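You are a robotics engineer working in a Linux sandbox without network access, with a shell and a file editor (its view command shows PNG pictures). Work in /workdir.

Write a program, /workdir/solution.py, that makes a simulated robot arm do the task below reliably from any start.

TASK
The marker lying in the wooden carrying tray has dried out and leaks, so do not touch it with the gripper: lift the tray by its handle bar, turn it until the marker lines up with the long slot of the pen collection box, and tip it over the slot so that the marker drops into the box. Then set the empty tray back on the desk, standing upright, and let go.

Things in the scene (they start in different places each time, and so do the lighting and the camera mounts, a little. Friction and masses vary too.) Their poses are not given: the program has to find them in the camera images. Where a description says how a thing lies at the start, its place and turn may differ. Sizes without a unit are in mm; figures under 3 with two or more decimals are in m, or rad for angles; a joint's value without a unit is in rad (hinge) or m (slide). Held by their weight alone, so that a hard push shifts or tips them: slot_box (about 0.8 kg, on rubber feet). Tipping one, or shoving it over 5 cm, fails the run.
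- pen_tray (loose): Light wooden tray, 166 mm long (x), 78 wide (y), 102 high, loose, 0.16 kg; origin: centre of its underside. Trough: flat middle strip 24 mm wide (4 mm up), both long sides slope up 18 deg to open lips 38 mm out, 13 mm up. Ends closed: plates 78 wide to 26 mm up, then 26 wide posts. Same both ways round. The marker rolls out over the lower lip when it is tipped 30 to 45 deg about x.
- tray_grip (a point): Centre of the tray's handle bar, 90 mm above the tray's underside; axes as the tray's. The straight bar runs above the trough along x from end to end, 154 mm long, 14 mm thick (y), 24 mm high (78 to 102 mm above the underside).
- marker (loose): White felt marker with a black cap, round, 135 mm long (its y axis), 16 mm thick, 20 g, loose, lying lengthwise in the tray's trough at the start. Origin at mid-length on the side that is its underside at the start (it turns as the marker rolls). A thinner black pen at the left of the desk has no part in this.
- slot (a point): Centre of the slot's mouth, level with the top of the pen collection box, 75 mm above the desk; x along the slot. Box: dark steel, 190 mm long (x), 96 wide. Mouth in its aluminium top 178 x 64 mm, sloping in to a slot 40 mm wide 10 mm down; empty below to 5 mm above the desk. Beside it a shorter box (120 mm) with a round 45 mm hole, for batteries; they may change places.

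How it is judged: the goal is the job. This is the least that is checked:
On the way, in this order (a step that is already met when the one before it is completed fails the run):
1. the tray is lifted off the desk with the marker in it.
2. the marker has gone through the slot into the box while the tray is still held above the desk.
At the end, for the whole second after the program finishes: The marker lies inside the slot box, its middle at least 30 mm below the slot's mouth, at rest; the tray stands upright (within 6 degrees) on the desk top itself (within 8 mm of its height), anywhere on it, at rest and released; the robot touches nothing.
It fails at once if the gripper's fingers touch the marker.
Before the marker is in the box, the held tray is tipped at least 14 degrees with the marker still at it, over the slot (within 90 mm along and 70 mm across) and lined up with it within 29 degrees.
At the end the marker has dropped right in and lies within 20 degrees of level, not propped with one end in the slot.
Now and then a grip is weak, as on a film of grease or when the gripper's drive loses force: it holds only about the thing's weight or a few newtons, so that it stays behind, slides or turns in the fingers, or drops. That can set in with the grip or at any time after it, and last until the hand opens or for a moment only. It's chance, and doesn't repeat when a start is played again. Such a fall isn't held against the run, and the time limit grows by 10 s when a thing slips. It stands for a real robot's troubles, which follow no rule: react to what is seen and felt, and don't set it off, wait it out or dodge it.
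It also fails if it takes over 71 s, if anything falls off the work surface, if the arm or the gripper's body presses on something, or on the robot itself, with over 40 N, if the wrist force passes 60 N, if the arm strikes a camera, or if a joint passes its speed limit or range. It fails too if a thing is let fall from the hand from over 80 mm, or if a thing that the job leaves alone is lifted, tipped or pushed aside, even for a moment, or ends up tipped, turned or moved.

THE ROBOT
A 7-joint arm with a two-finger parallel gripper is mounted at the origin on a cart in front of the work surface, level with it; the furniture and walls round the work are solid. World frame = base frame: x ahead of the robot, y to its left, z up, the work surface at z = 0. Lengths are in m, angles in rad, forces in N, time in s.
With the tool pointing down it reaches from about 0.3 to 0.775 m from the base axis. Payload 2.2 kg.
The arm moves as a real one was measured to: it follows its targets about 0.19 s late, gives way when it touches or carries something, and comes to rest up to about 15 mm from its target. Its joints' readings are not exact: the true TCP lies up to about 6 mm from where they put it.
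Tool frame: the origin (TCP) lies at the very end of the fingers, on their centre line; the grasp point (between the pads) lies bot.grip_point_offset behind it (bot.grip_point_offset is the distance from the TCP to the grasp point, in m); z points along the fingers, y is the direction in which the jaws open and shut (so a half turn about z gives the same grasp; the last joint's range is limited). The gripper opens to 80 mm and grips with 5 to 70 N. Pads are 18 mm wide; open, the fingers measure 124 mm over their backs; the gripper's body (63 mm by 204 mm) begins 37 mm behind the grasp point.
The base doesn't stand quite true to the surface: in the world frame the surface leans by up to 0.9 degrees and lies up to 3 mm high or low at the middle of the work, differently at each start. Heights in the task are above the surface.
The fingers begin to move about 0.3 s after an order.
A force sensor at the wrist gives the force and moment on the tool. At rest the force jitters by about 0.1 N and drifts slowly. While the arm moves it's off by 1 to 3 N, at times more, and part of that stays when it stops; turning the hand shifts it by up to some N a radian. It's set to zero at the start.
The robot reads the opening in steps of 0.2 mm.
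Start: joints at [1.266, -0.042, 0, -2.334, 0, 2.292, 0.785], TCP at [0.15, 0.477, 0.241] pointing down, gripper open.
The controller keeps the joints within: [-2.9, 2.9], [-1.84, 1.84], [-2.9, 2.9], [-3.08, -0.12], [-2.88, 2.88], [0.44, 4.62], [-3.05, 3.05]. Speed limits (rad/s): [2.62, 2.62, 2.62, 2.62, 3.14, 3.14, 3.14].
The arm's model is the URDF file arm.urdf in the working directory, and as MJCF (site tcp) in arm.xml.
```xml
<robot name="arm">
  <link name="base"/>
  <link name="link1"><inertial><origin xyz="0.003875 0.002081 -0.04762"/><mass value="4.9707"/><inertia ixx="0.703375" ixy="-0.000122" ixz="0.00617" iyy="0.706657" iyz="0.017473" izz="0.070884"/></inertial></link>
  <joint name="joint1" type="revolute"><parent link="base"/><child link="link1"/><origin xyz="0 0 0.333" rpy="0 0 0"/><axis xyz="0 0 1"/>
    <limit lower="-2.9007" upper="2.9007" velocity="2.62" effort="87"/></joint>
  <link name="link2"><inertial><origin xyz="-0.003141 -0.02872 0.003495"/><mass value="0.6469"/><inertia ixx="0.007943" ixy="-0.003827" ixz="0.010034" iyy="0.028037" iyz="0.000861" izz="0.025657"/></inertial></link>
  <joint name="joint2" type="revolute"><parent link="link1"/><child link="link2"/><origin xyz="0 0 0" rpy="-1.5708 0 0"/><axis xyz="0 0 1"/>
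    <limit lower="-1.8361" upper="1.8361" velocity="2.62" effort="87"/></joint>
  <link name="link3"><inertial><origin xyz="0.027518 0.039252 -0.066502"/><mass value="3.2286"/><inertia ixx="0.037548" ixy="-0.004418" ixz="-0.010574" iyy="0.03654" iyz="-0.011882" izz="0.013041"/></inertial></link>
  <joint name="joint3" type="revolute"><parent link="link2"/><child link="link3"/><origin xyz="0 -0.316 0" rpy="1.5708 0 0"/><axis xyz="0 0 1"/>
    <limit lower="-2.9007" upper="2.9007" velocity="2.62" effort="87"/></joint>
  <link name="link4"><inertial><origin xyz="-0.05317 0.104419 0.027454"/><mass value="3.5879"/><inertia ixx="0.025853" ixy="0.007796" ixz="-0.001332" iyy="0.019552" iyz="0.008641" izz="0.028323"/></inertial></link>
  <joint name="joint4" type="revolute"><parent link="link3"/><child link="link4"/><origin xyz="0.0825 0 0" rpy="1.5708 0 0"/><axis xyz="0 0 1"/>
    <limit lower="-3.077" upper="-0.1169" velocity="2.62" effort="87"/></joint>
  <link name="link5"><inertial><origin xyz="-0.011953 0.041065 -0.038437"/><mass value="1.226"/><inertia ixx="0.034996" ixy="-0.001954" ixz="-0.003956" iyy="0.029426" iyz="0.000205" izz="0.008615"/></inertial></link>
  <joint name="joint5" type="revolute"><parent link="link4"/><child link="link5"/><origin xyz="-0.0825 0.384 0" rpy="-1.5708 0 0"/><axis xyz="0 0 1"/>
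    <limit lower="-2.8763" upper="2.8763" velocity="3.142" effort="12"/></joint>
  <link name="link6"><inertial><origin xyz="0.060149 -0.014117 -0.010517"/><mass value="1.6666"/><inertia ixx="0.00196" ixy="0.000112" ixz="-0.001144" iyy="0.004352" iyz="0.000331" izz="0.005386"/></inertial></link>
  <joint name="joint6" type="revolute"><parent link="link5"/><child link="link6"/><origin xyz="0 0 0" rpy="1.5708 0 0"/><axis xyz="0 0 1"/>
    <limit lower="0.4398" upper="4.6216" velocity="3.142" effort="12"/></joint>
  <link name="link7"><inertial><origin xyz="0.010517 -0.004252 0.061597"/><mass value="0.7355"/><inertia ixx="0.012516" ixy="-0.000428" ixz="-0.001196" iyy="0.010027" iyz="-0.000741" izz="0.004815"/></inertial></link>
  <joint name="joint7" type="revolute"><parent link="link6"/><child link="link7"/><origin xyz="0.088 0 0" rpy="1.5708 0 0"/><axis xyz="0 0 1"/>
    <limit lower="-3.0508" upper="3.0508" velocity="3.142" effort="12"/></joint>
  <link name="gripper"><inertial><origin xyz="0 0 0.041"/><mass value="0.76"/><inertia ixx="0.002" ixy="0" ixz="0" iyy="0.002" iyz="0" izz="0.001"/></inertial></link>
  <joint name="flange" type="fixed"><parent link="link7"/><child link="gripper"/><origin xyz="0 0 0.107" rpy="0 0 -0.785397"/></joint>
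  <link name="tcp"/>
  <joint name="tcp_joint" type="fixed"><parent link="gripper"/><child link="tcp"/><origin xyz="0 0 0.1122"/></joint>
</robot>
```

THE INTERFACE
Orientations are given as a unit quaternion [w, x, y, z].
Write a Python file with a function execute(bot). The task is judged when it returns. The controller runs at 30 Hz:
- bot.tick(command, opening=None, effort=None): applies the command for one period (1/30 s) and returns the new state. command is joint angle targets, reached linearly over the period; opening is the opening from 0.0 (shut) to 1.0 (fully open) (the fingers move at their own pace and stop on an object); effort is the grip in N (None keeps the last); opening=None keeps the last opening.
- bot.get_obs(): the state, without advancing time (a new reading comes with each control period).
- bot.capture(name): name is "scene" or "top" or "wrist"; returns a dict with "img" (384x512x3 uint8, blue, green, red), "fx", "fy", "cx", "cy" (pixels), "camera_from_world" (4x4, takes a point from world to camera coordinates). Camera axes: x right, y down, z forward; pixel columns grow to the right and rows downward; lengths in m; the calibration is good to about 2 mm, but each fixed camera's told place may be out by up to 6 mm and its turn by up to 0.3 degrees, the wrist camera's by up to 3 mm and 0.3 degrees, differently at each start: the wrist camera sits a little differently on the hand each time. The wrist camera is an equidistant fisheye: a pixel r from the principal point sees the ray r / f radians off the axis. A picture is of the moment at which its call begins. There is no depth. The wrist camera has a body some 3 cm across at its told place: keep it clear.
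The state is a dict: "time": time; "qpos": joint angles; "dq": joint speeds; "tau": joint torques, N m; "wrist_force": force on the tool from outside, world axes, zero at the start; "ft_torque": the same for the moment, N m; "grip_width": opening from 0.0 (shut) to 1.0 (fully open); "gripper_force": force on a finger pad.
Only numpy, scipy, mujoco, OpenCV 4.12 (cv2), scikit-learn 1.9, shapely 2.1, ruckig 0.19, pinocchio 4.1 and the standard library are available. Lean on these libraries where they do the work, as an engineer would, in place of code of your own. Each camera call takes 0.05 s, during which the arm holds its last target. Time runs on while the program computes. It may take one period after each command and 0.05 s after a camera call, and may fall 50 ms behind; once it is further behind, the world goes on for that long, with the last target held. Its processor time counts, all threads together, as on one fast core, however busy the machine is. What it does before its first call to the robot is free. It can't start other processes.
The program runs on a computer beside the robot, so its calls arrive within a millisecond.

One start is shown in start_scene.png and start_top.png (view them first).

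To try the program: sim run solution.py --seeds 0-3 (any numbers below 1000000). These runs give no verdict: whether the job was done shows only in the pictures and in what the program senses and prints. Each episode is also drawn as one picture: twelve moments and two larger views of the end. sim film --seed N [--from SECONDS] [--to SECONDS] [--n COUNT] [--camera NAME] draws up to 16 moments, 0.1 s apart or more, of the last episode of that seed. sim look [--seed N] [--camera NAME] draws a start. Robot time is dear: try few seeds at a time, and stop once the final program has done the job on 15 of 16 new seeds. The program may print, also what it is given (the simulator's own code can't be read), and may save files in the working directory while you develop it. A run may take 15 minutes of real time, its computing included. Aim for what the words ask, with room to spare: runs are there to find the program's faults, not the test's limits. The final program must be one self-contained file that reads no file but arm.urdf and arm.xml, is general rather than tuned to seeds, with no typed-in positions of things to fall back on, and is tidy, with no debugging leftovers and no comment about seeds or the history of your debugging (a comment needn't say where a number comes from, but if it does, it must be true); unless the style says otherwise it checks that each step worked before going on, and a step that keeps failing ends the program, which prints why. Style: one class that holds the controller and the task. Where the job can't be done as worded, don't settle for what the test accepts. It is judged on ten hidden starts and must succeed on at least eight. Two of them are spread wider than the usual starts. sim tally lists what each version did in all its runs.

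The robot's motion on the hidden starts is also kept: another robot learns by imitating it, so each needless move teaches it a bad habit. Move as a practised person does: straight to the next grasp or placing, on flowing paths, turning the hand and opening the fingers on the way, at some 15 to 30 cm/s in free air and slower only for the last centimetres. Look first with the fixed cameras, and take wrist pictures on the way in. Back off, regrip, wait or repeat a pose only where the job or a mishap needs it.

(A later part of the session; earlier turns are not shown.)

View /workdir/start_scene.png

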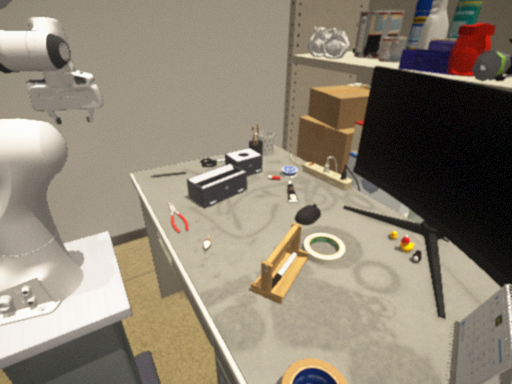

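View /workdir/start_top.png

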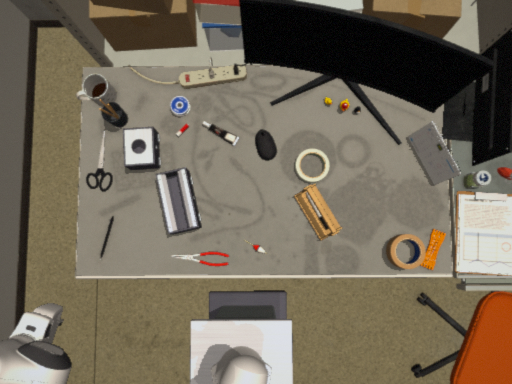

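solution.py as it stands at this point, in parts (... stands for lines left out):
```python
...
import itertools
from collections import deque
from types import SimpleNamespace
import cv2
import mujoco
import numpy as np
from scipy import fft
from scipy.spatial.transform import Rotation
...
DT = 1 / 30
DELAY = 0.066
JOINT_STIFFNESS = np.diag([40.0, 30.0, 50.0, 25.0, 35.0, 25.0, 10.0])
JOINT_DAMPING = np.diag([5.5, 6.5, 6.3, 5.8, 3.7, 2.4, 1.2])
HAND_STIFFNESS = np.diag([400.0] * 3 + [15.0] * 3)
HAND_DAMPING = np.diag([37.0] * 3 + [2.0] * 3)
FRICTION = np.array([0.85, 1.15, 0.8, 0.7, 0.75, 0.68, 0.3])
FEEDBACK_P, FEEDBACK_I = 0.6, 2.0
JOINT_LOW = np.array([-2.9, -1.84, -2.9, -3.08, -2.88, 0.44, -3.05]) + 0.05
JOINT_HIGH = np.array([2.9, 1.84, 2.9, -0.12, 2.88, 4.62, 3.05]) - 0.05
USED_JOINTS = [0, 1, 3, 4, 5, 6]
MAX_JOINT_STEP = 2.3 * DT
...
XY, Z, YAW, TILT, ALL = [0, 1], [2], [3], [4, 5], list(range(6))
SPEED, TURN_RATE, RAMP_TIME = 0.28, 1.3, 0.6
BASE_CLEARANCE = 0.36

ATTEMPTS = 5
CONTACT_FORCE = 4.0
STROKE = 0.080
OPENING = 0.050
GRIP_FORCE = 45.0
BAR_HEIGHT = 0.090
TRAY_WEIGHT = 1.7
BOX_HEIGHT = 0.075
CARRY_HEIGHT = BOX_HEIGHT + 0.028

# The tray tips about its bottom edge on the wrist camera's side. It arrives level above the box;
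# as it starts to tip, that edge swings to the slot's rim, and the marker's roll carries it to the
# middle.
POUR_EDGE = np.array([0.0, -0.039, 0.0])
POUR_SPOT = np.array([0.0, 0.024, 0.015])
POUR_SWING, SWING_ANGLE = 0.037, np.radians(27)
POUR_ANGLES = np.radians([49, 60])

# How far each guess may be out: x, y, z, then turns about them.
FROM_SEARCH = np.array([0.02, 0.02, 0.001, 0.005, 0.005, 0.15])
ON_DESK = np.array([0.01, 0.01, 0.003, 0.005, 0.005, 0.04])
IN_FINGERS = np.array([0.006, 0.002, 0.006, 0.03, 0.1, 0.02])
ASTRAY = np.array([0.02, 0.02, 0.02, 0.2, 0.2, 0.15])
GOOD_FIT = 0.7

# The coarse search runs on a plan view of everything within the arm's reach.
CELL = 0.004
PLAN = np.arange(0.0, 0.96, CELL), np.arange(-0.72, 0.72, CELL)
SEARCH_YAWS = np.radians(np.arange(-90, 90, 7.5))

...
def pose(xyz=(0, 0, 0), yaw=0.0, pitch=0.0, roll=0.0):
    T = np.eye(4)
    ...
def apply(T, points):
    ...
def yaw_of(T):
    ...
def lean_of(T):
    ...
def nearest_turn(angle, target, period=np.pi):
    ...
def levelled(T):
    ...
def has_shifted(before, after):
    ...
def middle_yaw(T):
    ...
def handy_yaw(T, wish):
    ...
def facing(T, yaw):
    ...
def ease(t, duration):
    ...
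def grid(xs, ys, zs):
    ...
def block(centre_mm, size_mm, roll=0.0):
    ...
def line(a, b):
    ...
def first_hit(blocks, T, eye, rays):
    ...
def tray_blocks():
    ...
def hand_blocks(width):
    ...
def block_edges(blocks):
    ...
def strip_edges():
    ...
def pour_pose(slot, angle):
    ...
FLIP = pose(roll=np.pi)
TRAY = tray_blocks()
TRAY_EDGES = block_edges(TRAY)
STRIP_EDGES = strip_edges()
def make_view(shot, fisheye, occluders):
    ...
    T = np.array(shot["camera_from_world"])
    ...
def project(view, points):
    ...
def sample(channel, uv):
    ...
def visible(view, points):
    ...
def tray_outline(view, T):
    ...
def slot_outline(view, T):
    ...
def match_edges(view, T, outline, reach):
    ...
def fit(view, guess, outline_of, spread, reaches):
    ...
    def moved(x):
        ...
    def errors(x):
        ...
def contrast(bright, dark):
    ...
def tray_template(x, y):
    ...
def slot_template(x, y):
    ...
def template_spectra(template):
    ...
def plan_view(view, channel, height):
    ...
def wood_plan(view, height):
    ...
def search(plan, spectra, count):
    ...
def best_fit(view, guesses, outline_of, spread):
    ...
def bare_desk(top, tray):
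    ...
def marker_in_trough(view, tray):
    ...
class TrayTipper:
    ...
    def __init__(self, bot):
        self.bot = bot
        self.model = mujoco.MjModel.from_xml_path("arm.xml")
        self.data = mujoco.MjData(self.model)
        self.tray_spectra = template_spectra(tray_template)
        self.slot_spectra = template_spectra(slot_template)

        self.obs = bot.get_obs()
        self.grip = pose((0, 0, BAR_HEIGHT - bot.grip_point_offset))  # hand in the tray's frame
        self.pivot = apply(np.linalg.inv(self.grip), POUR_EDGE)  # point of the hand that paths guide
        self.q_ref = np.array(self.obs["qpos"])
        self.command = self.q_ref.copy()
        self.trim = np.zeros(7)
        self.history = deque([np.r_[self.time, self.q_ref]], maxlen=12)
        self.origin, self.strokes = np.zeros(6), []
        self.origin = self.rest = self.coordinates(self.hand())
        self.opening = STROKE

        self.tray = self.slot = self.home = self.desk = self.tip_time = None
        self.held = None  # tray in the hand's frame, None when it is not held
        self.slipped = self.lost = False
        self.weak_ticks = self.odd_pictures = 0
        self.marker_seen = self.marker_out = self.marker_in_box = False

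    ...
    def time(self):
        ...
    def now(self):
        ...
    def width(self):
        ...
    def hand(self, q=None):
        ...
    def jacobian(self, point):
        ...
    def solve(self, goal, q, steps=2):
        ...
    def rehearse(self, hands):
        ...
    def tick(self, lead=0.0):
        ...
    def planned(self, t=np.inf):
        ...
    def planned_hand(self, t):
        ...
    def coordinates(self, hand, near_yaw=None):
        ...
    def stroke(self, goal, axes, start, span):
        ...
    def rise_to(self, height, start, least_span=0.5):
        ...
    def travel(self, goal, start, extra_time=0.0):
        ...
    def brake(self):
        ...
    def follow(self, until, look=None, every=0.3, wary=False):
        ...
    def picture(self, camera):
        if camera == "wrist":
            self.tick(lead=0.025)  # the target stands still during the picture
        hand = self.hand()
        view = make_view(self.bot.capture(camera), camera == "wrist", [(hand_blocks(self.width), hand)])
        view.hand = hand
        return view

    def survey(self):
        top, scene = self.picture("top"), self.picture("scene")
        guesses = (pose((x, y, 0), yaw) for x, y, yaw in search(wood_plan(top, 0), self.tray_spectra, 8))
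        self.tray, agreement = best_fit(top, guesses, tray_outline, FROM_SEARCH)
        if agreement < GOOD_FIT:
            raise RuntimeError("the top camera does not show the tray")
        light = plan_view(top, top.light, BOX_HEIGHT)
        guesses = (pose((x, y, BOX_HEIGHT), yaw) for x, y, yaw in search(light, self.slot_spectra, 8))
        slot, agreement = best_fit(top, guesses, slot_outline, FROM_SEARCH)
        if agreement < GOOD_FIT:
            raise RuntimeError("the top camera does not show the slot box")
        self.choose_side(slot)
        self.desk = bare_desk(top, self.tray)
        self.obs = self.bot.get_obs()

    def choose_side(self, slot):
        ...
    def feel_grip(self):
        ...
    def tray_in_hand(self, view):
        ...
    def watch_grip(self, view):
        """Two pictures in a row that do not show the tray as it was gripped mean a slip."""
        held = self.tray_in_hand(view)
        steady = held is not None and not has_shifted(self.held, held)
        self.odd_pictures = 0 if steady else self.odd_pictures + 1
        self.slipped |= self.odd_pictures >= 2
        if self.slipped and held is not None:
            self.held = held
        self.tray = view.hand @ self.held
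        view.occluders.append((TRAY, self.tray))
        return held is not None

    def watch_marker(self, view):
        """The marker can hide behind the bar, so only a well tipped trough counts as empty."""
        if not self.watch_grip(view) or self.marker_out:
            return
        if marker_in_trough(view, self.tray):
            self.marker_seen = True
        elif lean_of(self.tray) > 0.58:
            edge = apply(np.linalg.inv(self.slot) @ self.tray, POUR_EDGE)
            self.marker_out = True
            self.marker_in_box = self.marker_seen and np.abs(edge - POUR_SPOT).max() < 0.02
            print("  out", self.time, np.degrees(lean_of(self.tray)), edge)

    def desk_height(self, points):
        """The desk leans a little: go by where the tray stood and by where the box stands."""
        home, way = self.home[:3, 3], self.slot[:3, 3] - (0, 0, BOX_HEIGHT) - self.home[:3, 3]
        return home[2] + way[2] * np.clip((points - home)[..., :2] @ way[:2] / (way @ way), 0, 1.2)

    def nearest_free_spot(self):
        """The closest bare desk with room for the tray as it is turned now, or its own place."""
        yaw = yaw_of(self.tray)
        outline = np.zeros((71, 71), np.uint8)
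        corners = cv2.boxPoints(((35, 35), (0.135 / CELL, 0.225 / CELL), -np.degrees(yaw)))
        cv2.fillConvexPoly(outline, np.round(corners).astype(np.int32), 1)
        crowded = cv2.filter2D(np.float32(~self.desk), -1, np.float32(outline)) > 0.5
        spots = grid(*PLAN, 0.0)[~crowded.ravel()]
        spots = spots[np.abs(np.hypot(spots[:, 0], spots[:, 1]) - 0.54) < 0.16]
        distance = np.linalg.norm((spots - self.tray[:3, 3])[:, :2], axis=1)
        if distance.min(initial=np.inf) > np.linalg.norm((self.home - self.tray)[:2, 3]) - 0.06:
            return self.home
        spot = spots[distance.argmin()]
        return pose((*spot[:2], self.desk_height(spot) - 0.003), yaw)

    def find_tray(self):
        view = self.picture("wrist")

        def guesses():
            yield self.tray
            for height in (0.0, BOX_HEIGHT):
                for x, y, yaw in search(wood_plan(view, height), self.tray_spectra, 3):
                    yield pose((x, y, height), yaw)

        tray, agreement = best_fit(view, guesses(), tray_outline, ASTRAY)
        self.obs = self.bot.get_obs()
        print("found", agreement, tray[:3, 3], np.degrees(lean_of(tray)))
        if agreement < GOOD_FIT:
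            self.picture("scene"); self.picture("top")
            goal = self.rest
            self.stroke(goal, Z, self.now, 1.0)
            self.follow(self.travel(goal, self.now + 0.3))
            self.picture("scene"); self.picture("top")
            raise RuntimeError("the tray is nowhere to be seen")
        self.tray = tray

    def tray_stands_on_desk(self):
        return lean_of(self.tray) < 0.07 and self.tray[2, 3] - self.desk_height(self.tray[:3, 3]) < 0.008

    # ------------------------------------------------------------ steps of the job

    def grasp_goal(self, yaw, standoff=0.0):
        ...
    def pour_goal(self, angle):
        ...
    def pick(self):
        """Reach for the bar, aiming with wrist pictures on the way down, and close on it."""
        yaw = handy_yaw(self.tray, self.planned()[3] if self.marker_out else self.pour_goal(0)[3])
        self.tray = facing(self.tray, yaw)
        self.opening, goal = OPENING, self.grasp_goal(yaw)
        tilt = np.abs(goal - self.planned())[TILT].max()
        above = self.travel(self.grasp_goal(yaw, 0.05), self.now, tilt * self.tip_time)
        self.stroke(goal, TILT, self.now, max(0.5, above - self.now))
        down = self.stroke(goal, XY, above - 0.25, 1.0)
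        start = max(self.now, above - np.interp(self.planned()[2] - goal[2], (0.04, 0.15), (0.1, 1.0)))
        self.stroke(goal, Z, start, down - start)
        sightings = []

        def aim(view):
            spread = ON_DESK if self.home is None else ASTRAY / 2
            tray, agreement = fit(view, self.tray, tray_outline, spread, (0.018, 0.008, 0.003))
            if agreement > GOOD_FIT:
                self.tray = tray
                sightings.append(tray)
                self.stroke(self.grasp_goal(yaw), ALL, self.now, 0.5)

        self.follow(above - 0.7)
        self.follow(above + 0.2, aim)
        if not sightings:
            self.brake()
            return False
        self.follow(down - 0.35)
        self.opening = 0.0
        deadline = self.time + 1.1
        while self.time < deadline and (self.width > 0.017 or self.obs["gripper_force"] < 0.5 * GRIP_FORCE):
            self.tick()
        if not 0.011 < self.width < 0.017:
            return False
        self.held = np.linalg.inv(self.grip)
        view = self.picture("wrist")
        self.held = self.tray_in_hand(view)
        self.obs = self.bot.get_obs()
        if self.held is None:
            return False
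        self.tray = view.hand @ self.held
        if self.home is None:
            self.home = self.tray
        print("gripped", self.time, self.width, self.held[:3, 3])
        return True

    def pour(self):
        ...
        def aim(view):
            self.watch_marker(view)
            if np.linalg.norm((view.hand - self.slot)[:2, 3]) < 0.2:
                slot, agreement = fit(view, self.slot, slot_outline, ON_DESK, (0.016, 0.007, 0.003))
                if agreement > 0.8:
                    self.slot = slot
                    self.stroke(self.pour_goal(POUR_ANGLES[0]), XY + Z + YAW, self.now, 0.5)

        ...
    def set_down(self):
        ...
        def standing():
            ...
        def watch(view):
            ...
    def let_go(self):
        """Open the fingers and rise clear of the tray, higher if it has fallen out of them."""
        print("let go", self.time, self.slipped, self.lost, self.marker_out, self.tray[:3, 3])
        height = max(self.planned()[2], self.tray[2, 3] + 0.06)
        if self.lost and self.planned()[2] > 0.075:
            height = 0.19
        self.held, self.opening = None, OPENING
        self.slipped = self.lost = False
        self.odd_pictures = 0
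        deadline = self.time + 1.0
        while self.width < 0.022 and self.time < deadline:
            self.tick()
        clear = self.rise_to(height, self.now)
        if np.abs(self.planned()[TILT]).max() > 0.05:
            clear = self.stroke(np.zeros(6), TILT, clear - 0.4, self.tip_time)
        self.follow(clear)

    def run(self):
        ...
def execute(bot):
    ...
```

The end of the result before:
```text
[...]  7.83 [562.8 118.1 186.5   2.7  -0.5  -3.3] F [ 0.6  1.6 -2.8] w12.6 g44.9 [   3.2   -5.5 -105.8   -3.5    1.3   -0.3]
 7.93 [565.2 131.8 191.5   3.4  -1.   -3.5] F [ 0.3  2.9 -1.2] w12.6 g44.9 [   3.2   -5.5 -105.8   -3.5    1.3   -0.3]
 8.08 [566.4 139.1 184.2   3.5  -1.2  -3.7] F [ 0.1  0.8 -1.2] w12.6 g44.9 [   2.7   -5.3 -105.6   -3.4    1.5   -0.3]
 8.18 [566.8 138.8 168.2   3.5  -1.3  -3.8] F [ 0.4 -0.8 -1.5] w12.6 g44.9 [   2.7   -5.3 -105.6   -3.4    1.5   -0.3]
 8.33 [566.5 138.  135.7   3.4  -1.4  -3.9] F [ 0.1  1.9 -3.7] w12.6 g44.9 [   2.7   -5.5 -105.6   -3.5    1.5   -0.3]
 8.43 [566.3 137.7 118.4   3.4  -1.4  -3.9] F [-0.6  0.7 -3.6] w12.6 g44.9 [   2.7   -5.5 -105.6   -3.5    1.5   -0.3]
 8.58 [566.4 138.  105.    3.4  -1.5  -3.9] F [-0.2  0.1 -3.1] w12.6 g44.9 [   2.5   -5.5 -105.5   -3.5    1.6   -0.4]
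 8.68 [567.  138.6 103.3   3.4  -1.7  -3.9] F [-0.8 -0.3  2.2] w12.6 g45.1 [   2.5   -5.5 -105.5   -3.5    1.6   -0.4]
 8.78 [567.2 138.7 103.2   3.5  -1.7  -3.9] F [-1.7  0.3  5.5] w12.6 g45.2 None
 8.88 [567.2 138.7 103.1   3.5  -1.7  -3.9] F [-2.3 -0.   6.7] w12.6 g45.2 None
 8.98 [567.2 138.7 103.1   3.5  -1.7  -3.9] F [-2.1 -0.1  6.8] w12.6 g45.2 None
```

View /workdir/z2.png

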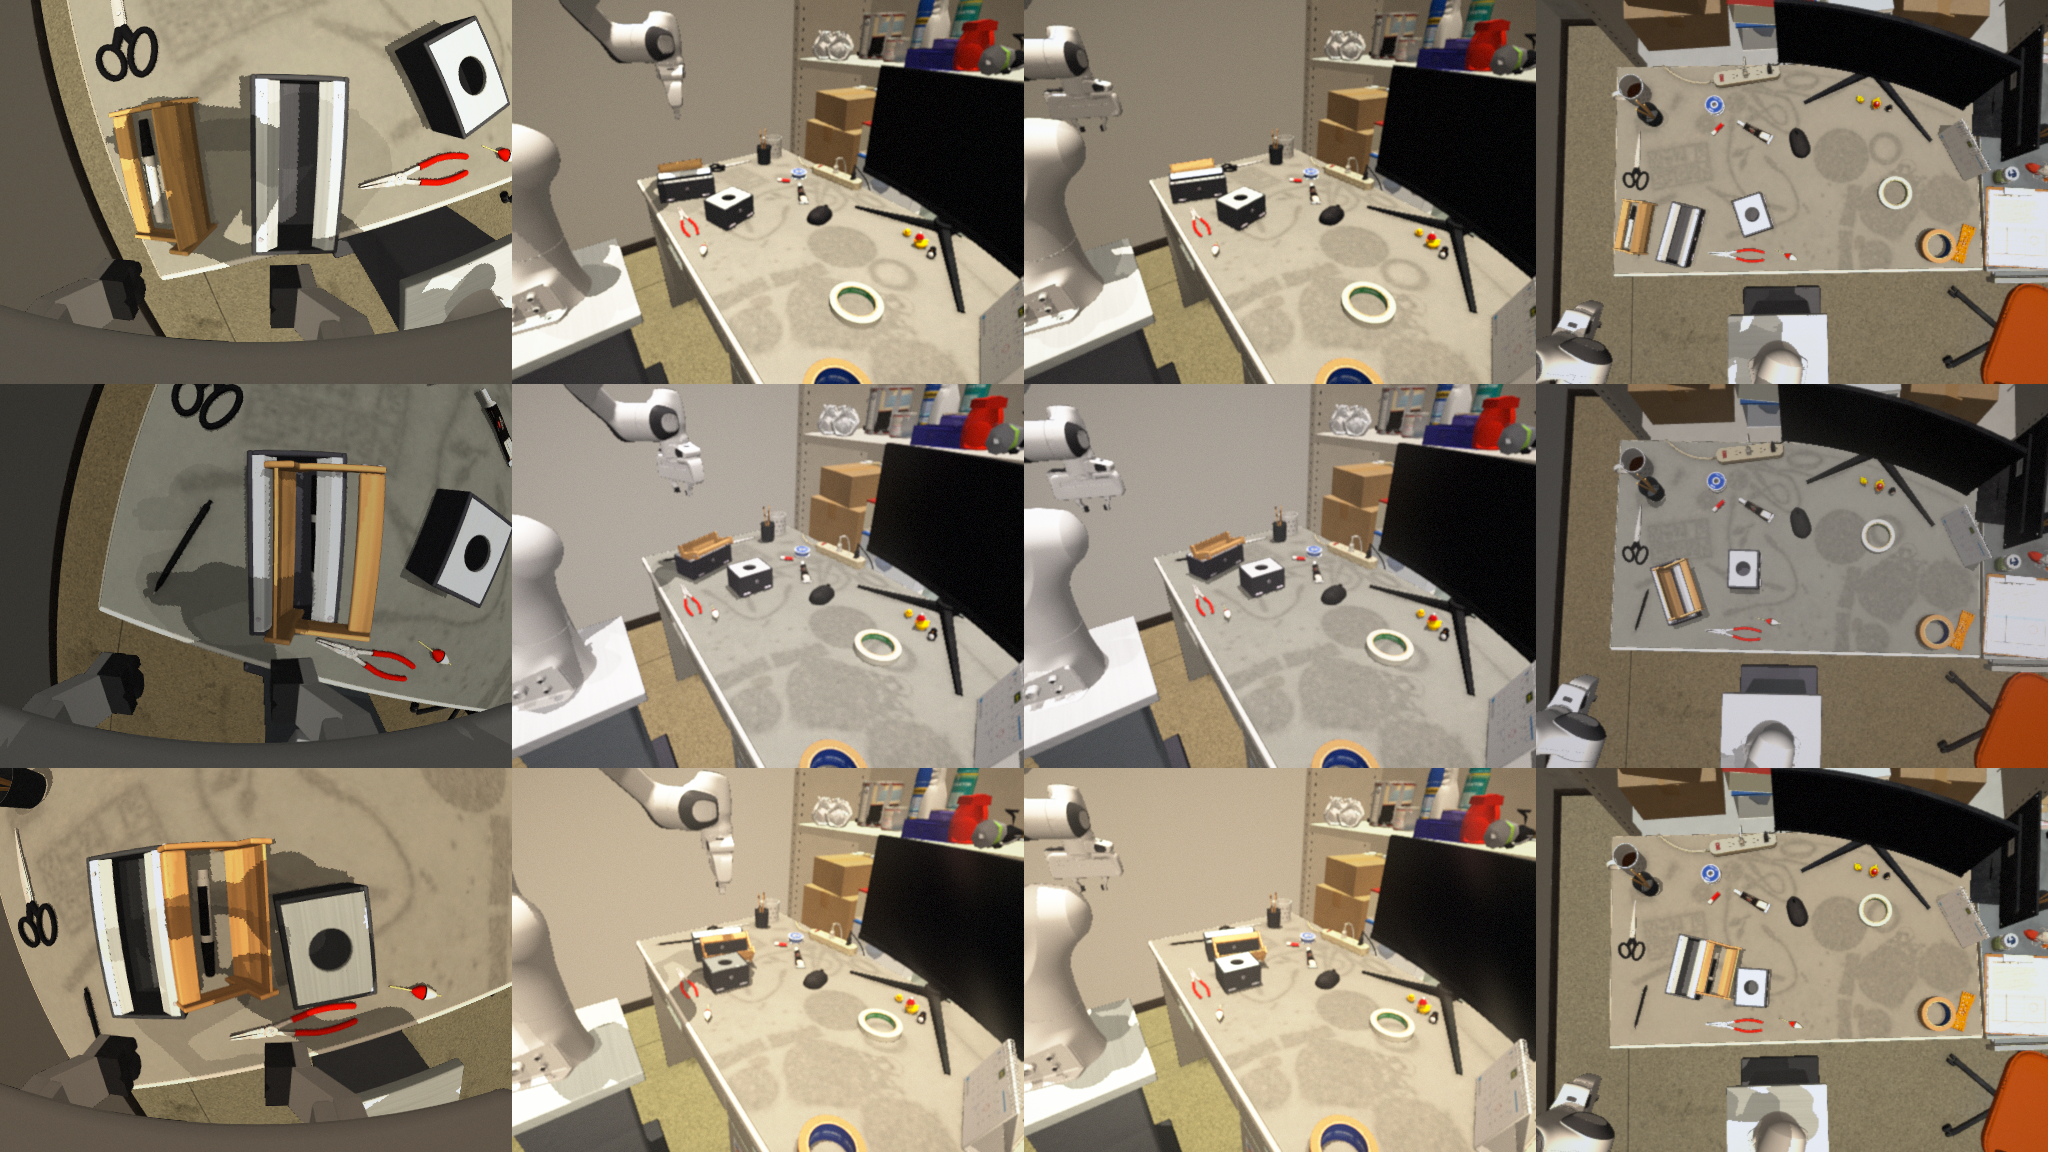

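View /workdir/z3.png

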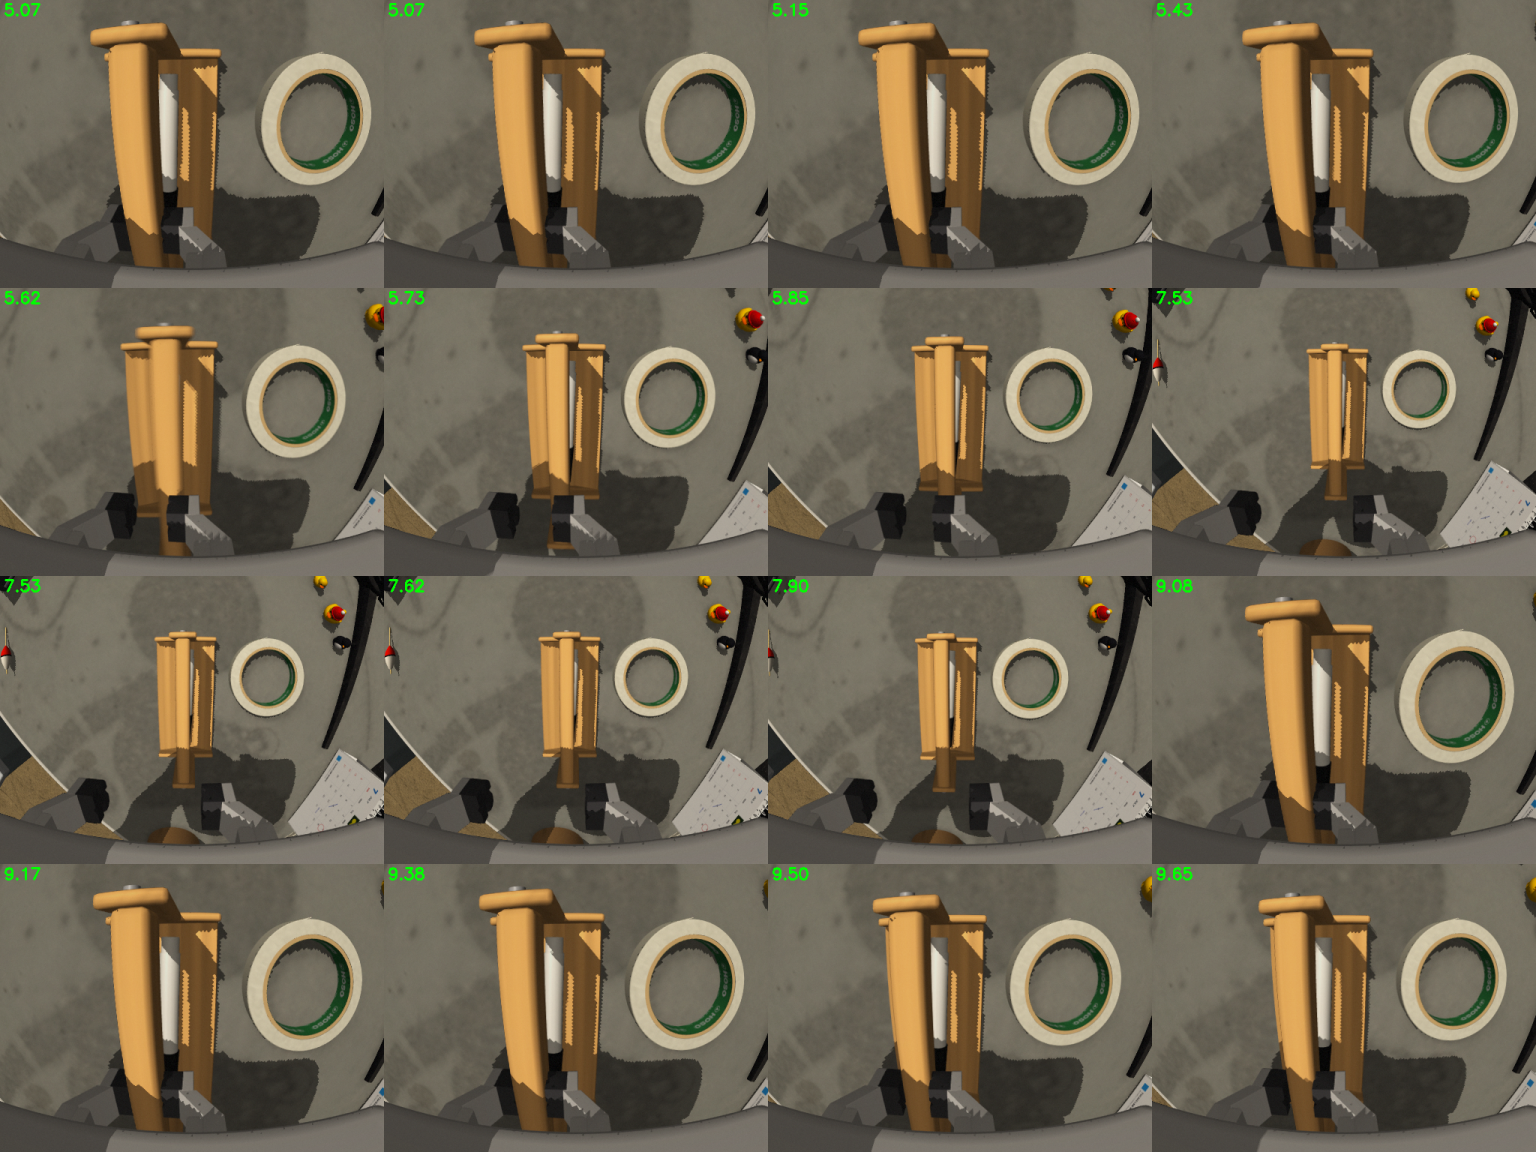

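```bash
cd /workdir; python3 - <<'E'
s=open('solution.py').read()
def rep(a,b):
    global s
    assert s.count(a)==1,(a,s.count(a))
    s=s.replace(a,b)
rep("BAR_HEIGHT = 0.090\n","BAR_HEIGHT = 0.090\nGRASP_HEIGHT = 0.086\n")
rep("BAR_HEIGHT - bot.grip","GRASP_HEIGHT - bot.grip")
rep('''        top, scene = self.picture("top"), self.picture("scene")
        guesses = (pose((x, y, 0), yaw) for x, y, yaw in search(wood_plan(top, 0), self.tray_spectra, 8))
        self.tray, agreement = best_fit(top, guesses, tray_outline, FROM_SEARCH)
''','''        """Find the tray, the slot and the bare desk with the top camera."""
        top = self.picture("top")
        self.tray, agreement = best_fit(top, self.tray_guesses(top, 0.0), tray_outline, FROM_SEARCH)
''')
rep('''    def survey(self):''','''    def tray_guesses(self, view, height, rolls=(0.0,)):
        for x, y, yaw in search(wood_plan(view, height), self.tray_spectra, 6):
            for roll in rolls:
                yield pose((x, y, height), yaw, roll=roll)

    def survey(self):''')
rep('''        self.tray = view.hand @ self.held
        view.occluders.append((TRAY, self.tray))
        return held is not None
''','''        if held is not None:
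            self.tray = view.hand @ self.held
        view.occluders.append((TRAY, view.hand @ self.held))
        return held is not None
''')
a=s.index('    def nearest_free_spot(');b=s.index('    def tray_stands_on_desk')
s=s[:a]+'''    def nearest_free_spot(self):
        """The closest bare desk with room for the tray as it is turned now, or where it last stood."""
        tray = self.hand() @ self.held
        outline = np.zeros((71, 71), np.uint8)
        corners = cv2.boxPoints(((35, 35), (0.135 / CELL, 0.225 / CELL), -np.degrees(yaw_of(tray))))
        cv2.fillConvexPoly(outline, np.round(corners).astype(np.int32), 1)
        crowded = cv2.filter2D(np.float32(~self.desk), -1, np.float32(outline)) > 0.5
        spots = grid(*PLAN, 0.0)[~crowded.ravel()]
        spots = spots[np.abs(np.hypot(spots[:, 0], spots[:, 1]) - 0.54) < 0.16]
        distance = np.linalg.norm((spots - tray[:3, 3])[:, :2], axis=1)
        if distance.min(initial=np.inf) > np.linalg.norm((self.stood - tray)[:2, 3]) - 0.06:
            return self.stood
        spot = spots[distance.argmin()]
        return pose((*spot[:2], self.desk_height(spot) - 0.003), yaw_of(tray))

    def spot_tray(self, camera):
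        """Look for the loose tray where it was last seen, then anywhere on the desk or a box."""
        view = self.picture(camera)
        guesses = itertools.chain(
            [self.tray], self.tray_guesses(view, 0.0), self.tray_guesses(view, BOX_HEIGHT),
            self.tray_guesses(view, BOX_HEIGHT / 2, rolls=(-0.4, 0.4)))
        tray, agreement = best_fit(view, guesses, tray_outline, ASTRAY)
        self.obs = self.bot.get_obs()
        if agreement > SURE_FIT:
            self.tray = tray
        return agreement > SURE_FIT

    def find_tray(self):
        if not self.spot_tray("wrist"):
            risen = self.rise_to(max(self.rest[2], self.planned()[2]), self.now)
            self.follow(self.travel(self.rest, risen - 0.4))
            if not self.spot_tray("top"):
                raise RuntimeError("no camera shows the tray standing, so it has probably fallen over")
        if lean_of(self.tray) > 0.7:
            raise RuntimeError("the tray leans too far to be taken by its bar")

'''+s[b:]
rep("GOOD_FIT = 0.7","GOOD_FIT, SURE_FIT = 0.7, 0.8")
rep("if agreement > 0.8:","if agreement > SURE_FIT:")
rep("self.home = self.desk =","self.home = self.stood = self.desk =")
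rep('''            self.home = self.tray
        print("gripped", self.time, self.width, self.held[:3, 3])
''','''            self.home = self.stood = self.tray
        elif self.tray_stands_on_desk():
            self.stood = self.tray
''')
rep('''        print("let go", self.time, self.slipped, self.lost, self.marker_out, self.tray[:3, 3])
        height = max(self.planned()[2], self.tray[2, 3] + 0.06)
        if self.lost and self.planned()[2] > 0.075:
            height = 0.19
''','''        if self.lost or self.slipped:
            print(f"{self.time:.1f} s: the tray {'left' if self.lost else 'slipped in'} the fingers.")
        fallen = self.lost and self.tray[2, 3] > 0.04
        height = max(self.planned()[2], 0.19 if fallen else self.tray[2, 3] + 0.06)
''')
rep('''            print("  out", self.time, np.degrees(lean_of(self.tray)), edge)
''','')
rep("        self.odd_pictures = 0\n        deadline","        self.weak_ticks = self.odd_pictures = 0\n        deadline")
open('solution.py','w').write(s)
E
mkdir -p looks; sim look --seed 100 --camera top; ls . pics
```

```text
picture: /workdir/pics/look_1.png
.:
a1.py
a2.py
a3.py
a4.py
a5.py
arm.urdf
arm.xml
ctl.py
data
dev.py
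ends.py
explore.py
fake.py
faults.json
grab.py
k.py
looks
m_scene.png
m_top.png
m_wrist.png
mk.sh
mont.py
p
pics
rec.py
solution.py
start_scene.png
start_top.png
t1.py
t2.py
t3.py
t4.py
t5.py
vis.py
z.png
z.py
z2.png
z3.png

pics:
film_14_0.png
film_14_1.png
film_18_2.png
film_18_3.png
film_18_4.png
film_18_5.png
film_26_10.png
film_26_11.png
film_26_12.png
film_26_13.png
film_26_6.png
film_26_7.png
film_26_8.png
film_26_9.png
film_31_2.png
film_31_3.png
film_31_4.png
film_31_5.png
film_31_6.png
film_32_8.png
look_1.png
```

```bash
cd /workdir; for s in $(seq 100 139); do f=$(sim look --seed $s --camera top | awk '{print $2}'); mv $f looks/$s.png; done; cat > t6.py <<'E'
import glob,pickle,time
from solution import *
import solution as S
np.set_printoptions(precision=2,suppress=True,linewidth=200)
d=pickle.load(open('data/s_37ecb9.pkl','rb'))
class B:
    grip_point_offset=.0088
    def get_obs(s):return d['obs']
    def capture(s,n):return s.shot
b=B();r=TrayTipper(b);bf=S.best_fit;ag=[]
def spy(*a):
    x=bf(*a);ag.append(x[1]);return x
S.best_fit=spy
print(cv2.imread('looks/100.png').shape)
I=[]
shots=[dict(d['top'],img=cv2.resize(cv2.imread(f),(512,384),interpolation=cv2.INTER_AREA)) for f in sorted(glob.glob('looks/*.png'))]
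for sh in shots:
    s=''
    for g in (1,.5,1.35):
        b.shot=dict(sh,img=np.clip(sh['img']*float(g),0,255).astype(np.uint8));ag.clear();t=time.process_time()
        try:
            r.survey()
            if g==1:
                s+=f'{np.r_[r.tray[:2,3],yaw_of(r.tray),r.slot[:2,3],yaw_of(r.slot),r.tip_time,time.process_time()-t]}';ref=r.tray,r.slot
                v=make_view(b.shot,False,[]);im=sh['img'].copy();uv=project(v,grid(*PLAN,0.)[r.desk.ravel()]).astype(int).clip(0,(511,383));im[uv[:,1],uv[:,0],1]=190;I.append(im[40:300,60:470])
            s+=f' {np.array(ag)} {np.abs(ref[0]-r.tray)[:3,3].max()*1e3:.0f} {np.abs(ref[1]-r.slot)[:3,3].max()*1e3:.0f}'
        except RuntimeError as e: s+=f' FAIL {e} {ag}'
    print(s)
cv2.imwrite('z.png',np.vstack([np.hstack(I[i:i+4]) for i in range(0,24,4)]))
E
OPENBLAS_NUM_THREADS=1 python3 t6.py
```

View /workdir/z.png

```text
(384, 512, 3)
[ 0.57 -0.18 -0.96  0.51  0.21 -0.25  1.86  0.37] [0.94 0.96] 0 0 [0.93 0.95] 0 0 [0.92 0.97] 0 1
[ 0.58 -0.23 -0.02  0.49  0.26  0.13  1.6   0.35] [0.93 0.88] 0 0 [0.91 0.87] 0 0 [0.92 0.88] 0 0
[ 0.47 -0.35  0.4   0.48 -0.   -0.14  1.59  0.24] [0.95 0.94] 0 0 [0.95 0.93] 0 0 [0.95 0.97] 0 1
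[ 0.39 -0.34 -0.01  0.54  0.2   0.21  1.49  0.24] [0.95 0.97] 0 0 [0.93 0.97] 0 0 [0.92 0.99] 1 0
[ 0.52 -0.31 -0.75  0.61  0.27  0.02  1.49  0.23] [0.96 1.  ] 0 0 [0.96 1.  ] 0 0 [0.96 1.  ] 1 0
[ 0.43 -0.14 -0.68  0.51  0.09  0.24  1.53  0.24] [0.96 1.  ] 0 0 [0.96 1.  ] 0 0 [0.96 1.  ] 1 0
[ 0.61 -0.22  0.93  0.52  0.3  -0.49  2.56  0.27] [0.99 1.  ] 0 0 [0.98 1.  ] 0 0 [0.96 1.  ] 0 0
[ 0.43 -0.25  1.06  0.42  0.28 -0.29  2.34  0.41] [0.88 0.88] 0 0 [0.87 0.88] 0 0 [0.88 0.9 ] 0 0
[ 0.57 -0.22 -0.8   0.53  0.02  0.01  1.54  0.25] [1. 1.] 0 0 [1. 1.] 0 0 [1. 1.] 0 0
[ 0.4  -0.1   1.14  0.53  0.24 -0.03  1.63  0.27] [0.93 1.  ] 0 0 [0.91 1.  ] 0 0 [0.91 1.  ] 1 0
[ 0.53 -0.23 -1.37  0.5   0.2  -0.29  1.94  0.26] [0.98 0.91] 0 0 [0.98 0.91] 0 0 [0.98 0.94] 0 2
[ 0.41 -0.24  1.45  0.52  0.19  0.21  1.52  0.25] [0.99 0.94] 0 0 [0.99 0.93] 0 0 [0.97 0.96] 1 0
[ 0.41 -0.2   0.61  0.5   0.04  0.31  1.51  0.25] [0.9  0.92] 0 0 [0.91 0.91] 0 0 [0.89 0.93] 0 0
[ 0.43 -0.27  0.15  0.6   0.13  0.07  1.44  0.37] [0.88 0.88] 0 0 [0.89 0.88] 0 0 [0.92 0.92] 0 0
[ 0.49 -0.44  0.58  0.55  0.03 -0.52  1.77  0.25] [0.93 0.95] 0 0 [0.93 0.94] 0 0 [0.93 0.94] 0 0
[ 0.37 -0.22  0.44  0.43  0.31 -0.34  2.47  0.3 ] [0.89 0.91] 0 0 [0.89 0.88] 0 0 [0.9  0.92] 0 0
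[ 0.41 -0.21  0.34  0.54  0.16 -0.37  1.88  0.25] [0.95 1.  ] 0 0 [0.94 1.  ] 0 0 [0.93 1.  ] 1 0
[ 0.49 -0.43  1.06  0.59  0.22 -0.23  1.71  0.3 ] [0.98 0.85] 0 0 [0.98 0.85] 0 0 [0.97 0.85] 0 0
[ 0.54 -0.22  1.    0.49  0.18  0.26  1.55  0.34] [0.9  0.87] 0 0 [0.9  0.87] 0 0 [0.91 0.88] 0 0
[ 0.57 -0.15 -0.64  0.44  0.32  0.38  1.56  0.25] [0.95 0.96] 0 0 [0.94 0.95] 0 0 [0.96 0.98] 0 0
[ 0.53 -0.21 -0.59  0.49  0.23 -0.04  1.71  0.23] [0.96 0.98] 0 0 [0.96 0.99] 0 0 [0.95 0.98] 0 0
[ 0.51 -0.23  1.06  0.47  0.24  0.15  1.6   0.38] [0.82 0.88] 0 0 [0.87 0.87] 0 0 [0.82 0.92] 1 0
[ 0.6  -0.35 -1.37  0.55  0.07  0.14  1.5   0.26] [0.97 0.99] 0 0 [0.97 0.99] 0 0 [0.97 0.99] 0 0
[ 0.38 -0.33  0.95  0.56  0.17 -0.3   1.77  0.34] [0.98 0.88] 0 0 [0.97 0.88] 0 0 [0.97 0.95] 0 1
[ 0.45 -0.31 -0.85  0.52  0.17 -0.36  1.92  0.36] [0.91 0.86] 0 0 [0.91 0.86] 0 0 [0.92 0.88] 1 1
[ 0.41 -0.2  -0.55  0.6   0.28  0.19  1.42  0.25] [0.92 0.93] 0 0 [0.9  0.93] 0 0 [0.92 0.97] 0 0
[ 0.43 -0.18 -0.15  0.55  0.23 -0.41  2.06  0.28] [0.97 1.  ] 0 0 [0.97 1.  ] 0 0 [0.97 1.  ] 0 0
[ 0.48 -0.24 -1.13  0.6   0.28 -0.34  1.96  0.34] [0.99 0.87] 0 0 [0.99 0.87] 0 0 [0.99 0.88] 0 0
[ 0.4  -0.24  1.38  0.51  0.05 -0.15  1.6   0.24] [1. 1.] 0 0 [1. 1.] 0 0 [1. 1.] 0 0
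[ 0.5  -0.4   0.11  0.53  0.01  0.42  1.42  0.27] [0.96 1.  ] 0 0 [0.96 1.  ] 0 0 [0.96 1.  ] 0 0
[ 0.38 -0.28 -1.16  0.5   0.28  0.26  1.53  0.25] [0.96 1.  ] 0 0 [0.96 1.  ] 0 0 [0.96 1.  ] 0 0
[ 0.46 -0.17  0.48  0.6   0.28  0.15  1.44  0.32] [0.94 0.88] 0 0 [0.93 0.88] 0 0 [0.96 0.88] 0 0
[ 0.42 -0.18 -1.09  0.52  0.    0.42  1.42  0.26] [0.94 0.97] 0 0 [0.94 0.97] 0 0 [0.94 0.97] 1 0
[ 0.44 -0.16 -0.18  0.49  0.03  0.19  1.54  0.43] [0.9  0.88] 0 0 [0.89 0.87] 0 0 [0.92 0.88] 0 1
[ 0.48 -0.17  0.85  0.49  0.07 -0.16  1.64  0.26] [0.96 1.  ] 0 0 [0.96 1.  ] 0 0 [0.92 1.  ] 1 0
[ 0.54 -0.18 -1.55  0.54  0.06 -0.38  1.7   0.32] [0.96 0.85] 0 0 [0.95 0.85] 0 0 [0.95 0.87] 0 1
[ 0.37 -0.25 -1.48  0.49  0.15 -0.4   1.99  0.39] [0.9  0.84] 0 0 [0.91 0.84] 0 0 [0.92 0.86] 1 1
[ 0.42 -0.38 -0.16  0.55  0.17  0.3   1.47  0.24] [0.97 1.  ] 0 0 [0.96 1.  ] 0 0 [0.97 1.  ] 0 0
[ 0.4  -0.28 -0.95  0.41  0.29 -0.27  2.35  0.23] [0.97 1.  ] 0 0 [0.97 1.  ] 0 0 [0.97 1.  ] 0 0
[ 0.53 -0.19 -0.14  0.51  0.12 -0.43  1.91  0.22] [0.97 0.91] 0 0 [0.96 0.91] 0 0 [0.96 0.97] 0 1
```

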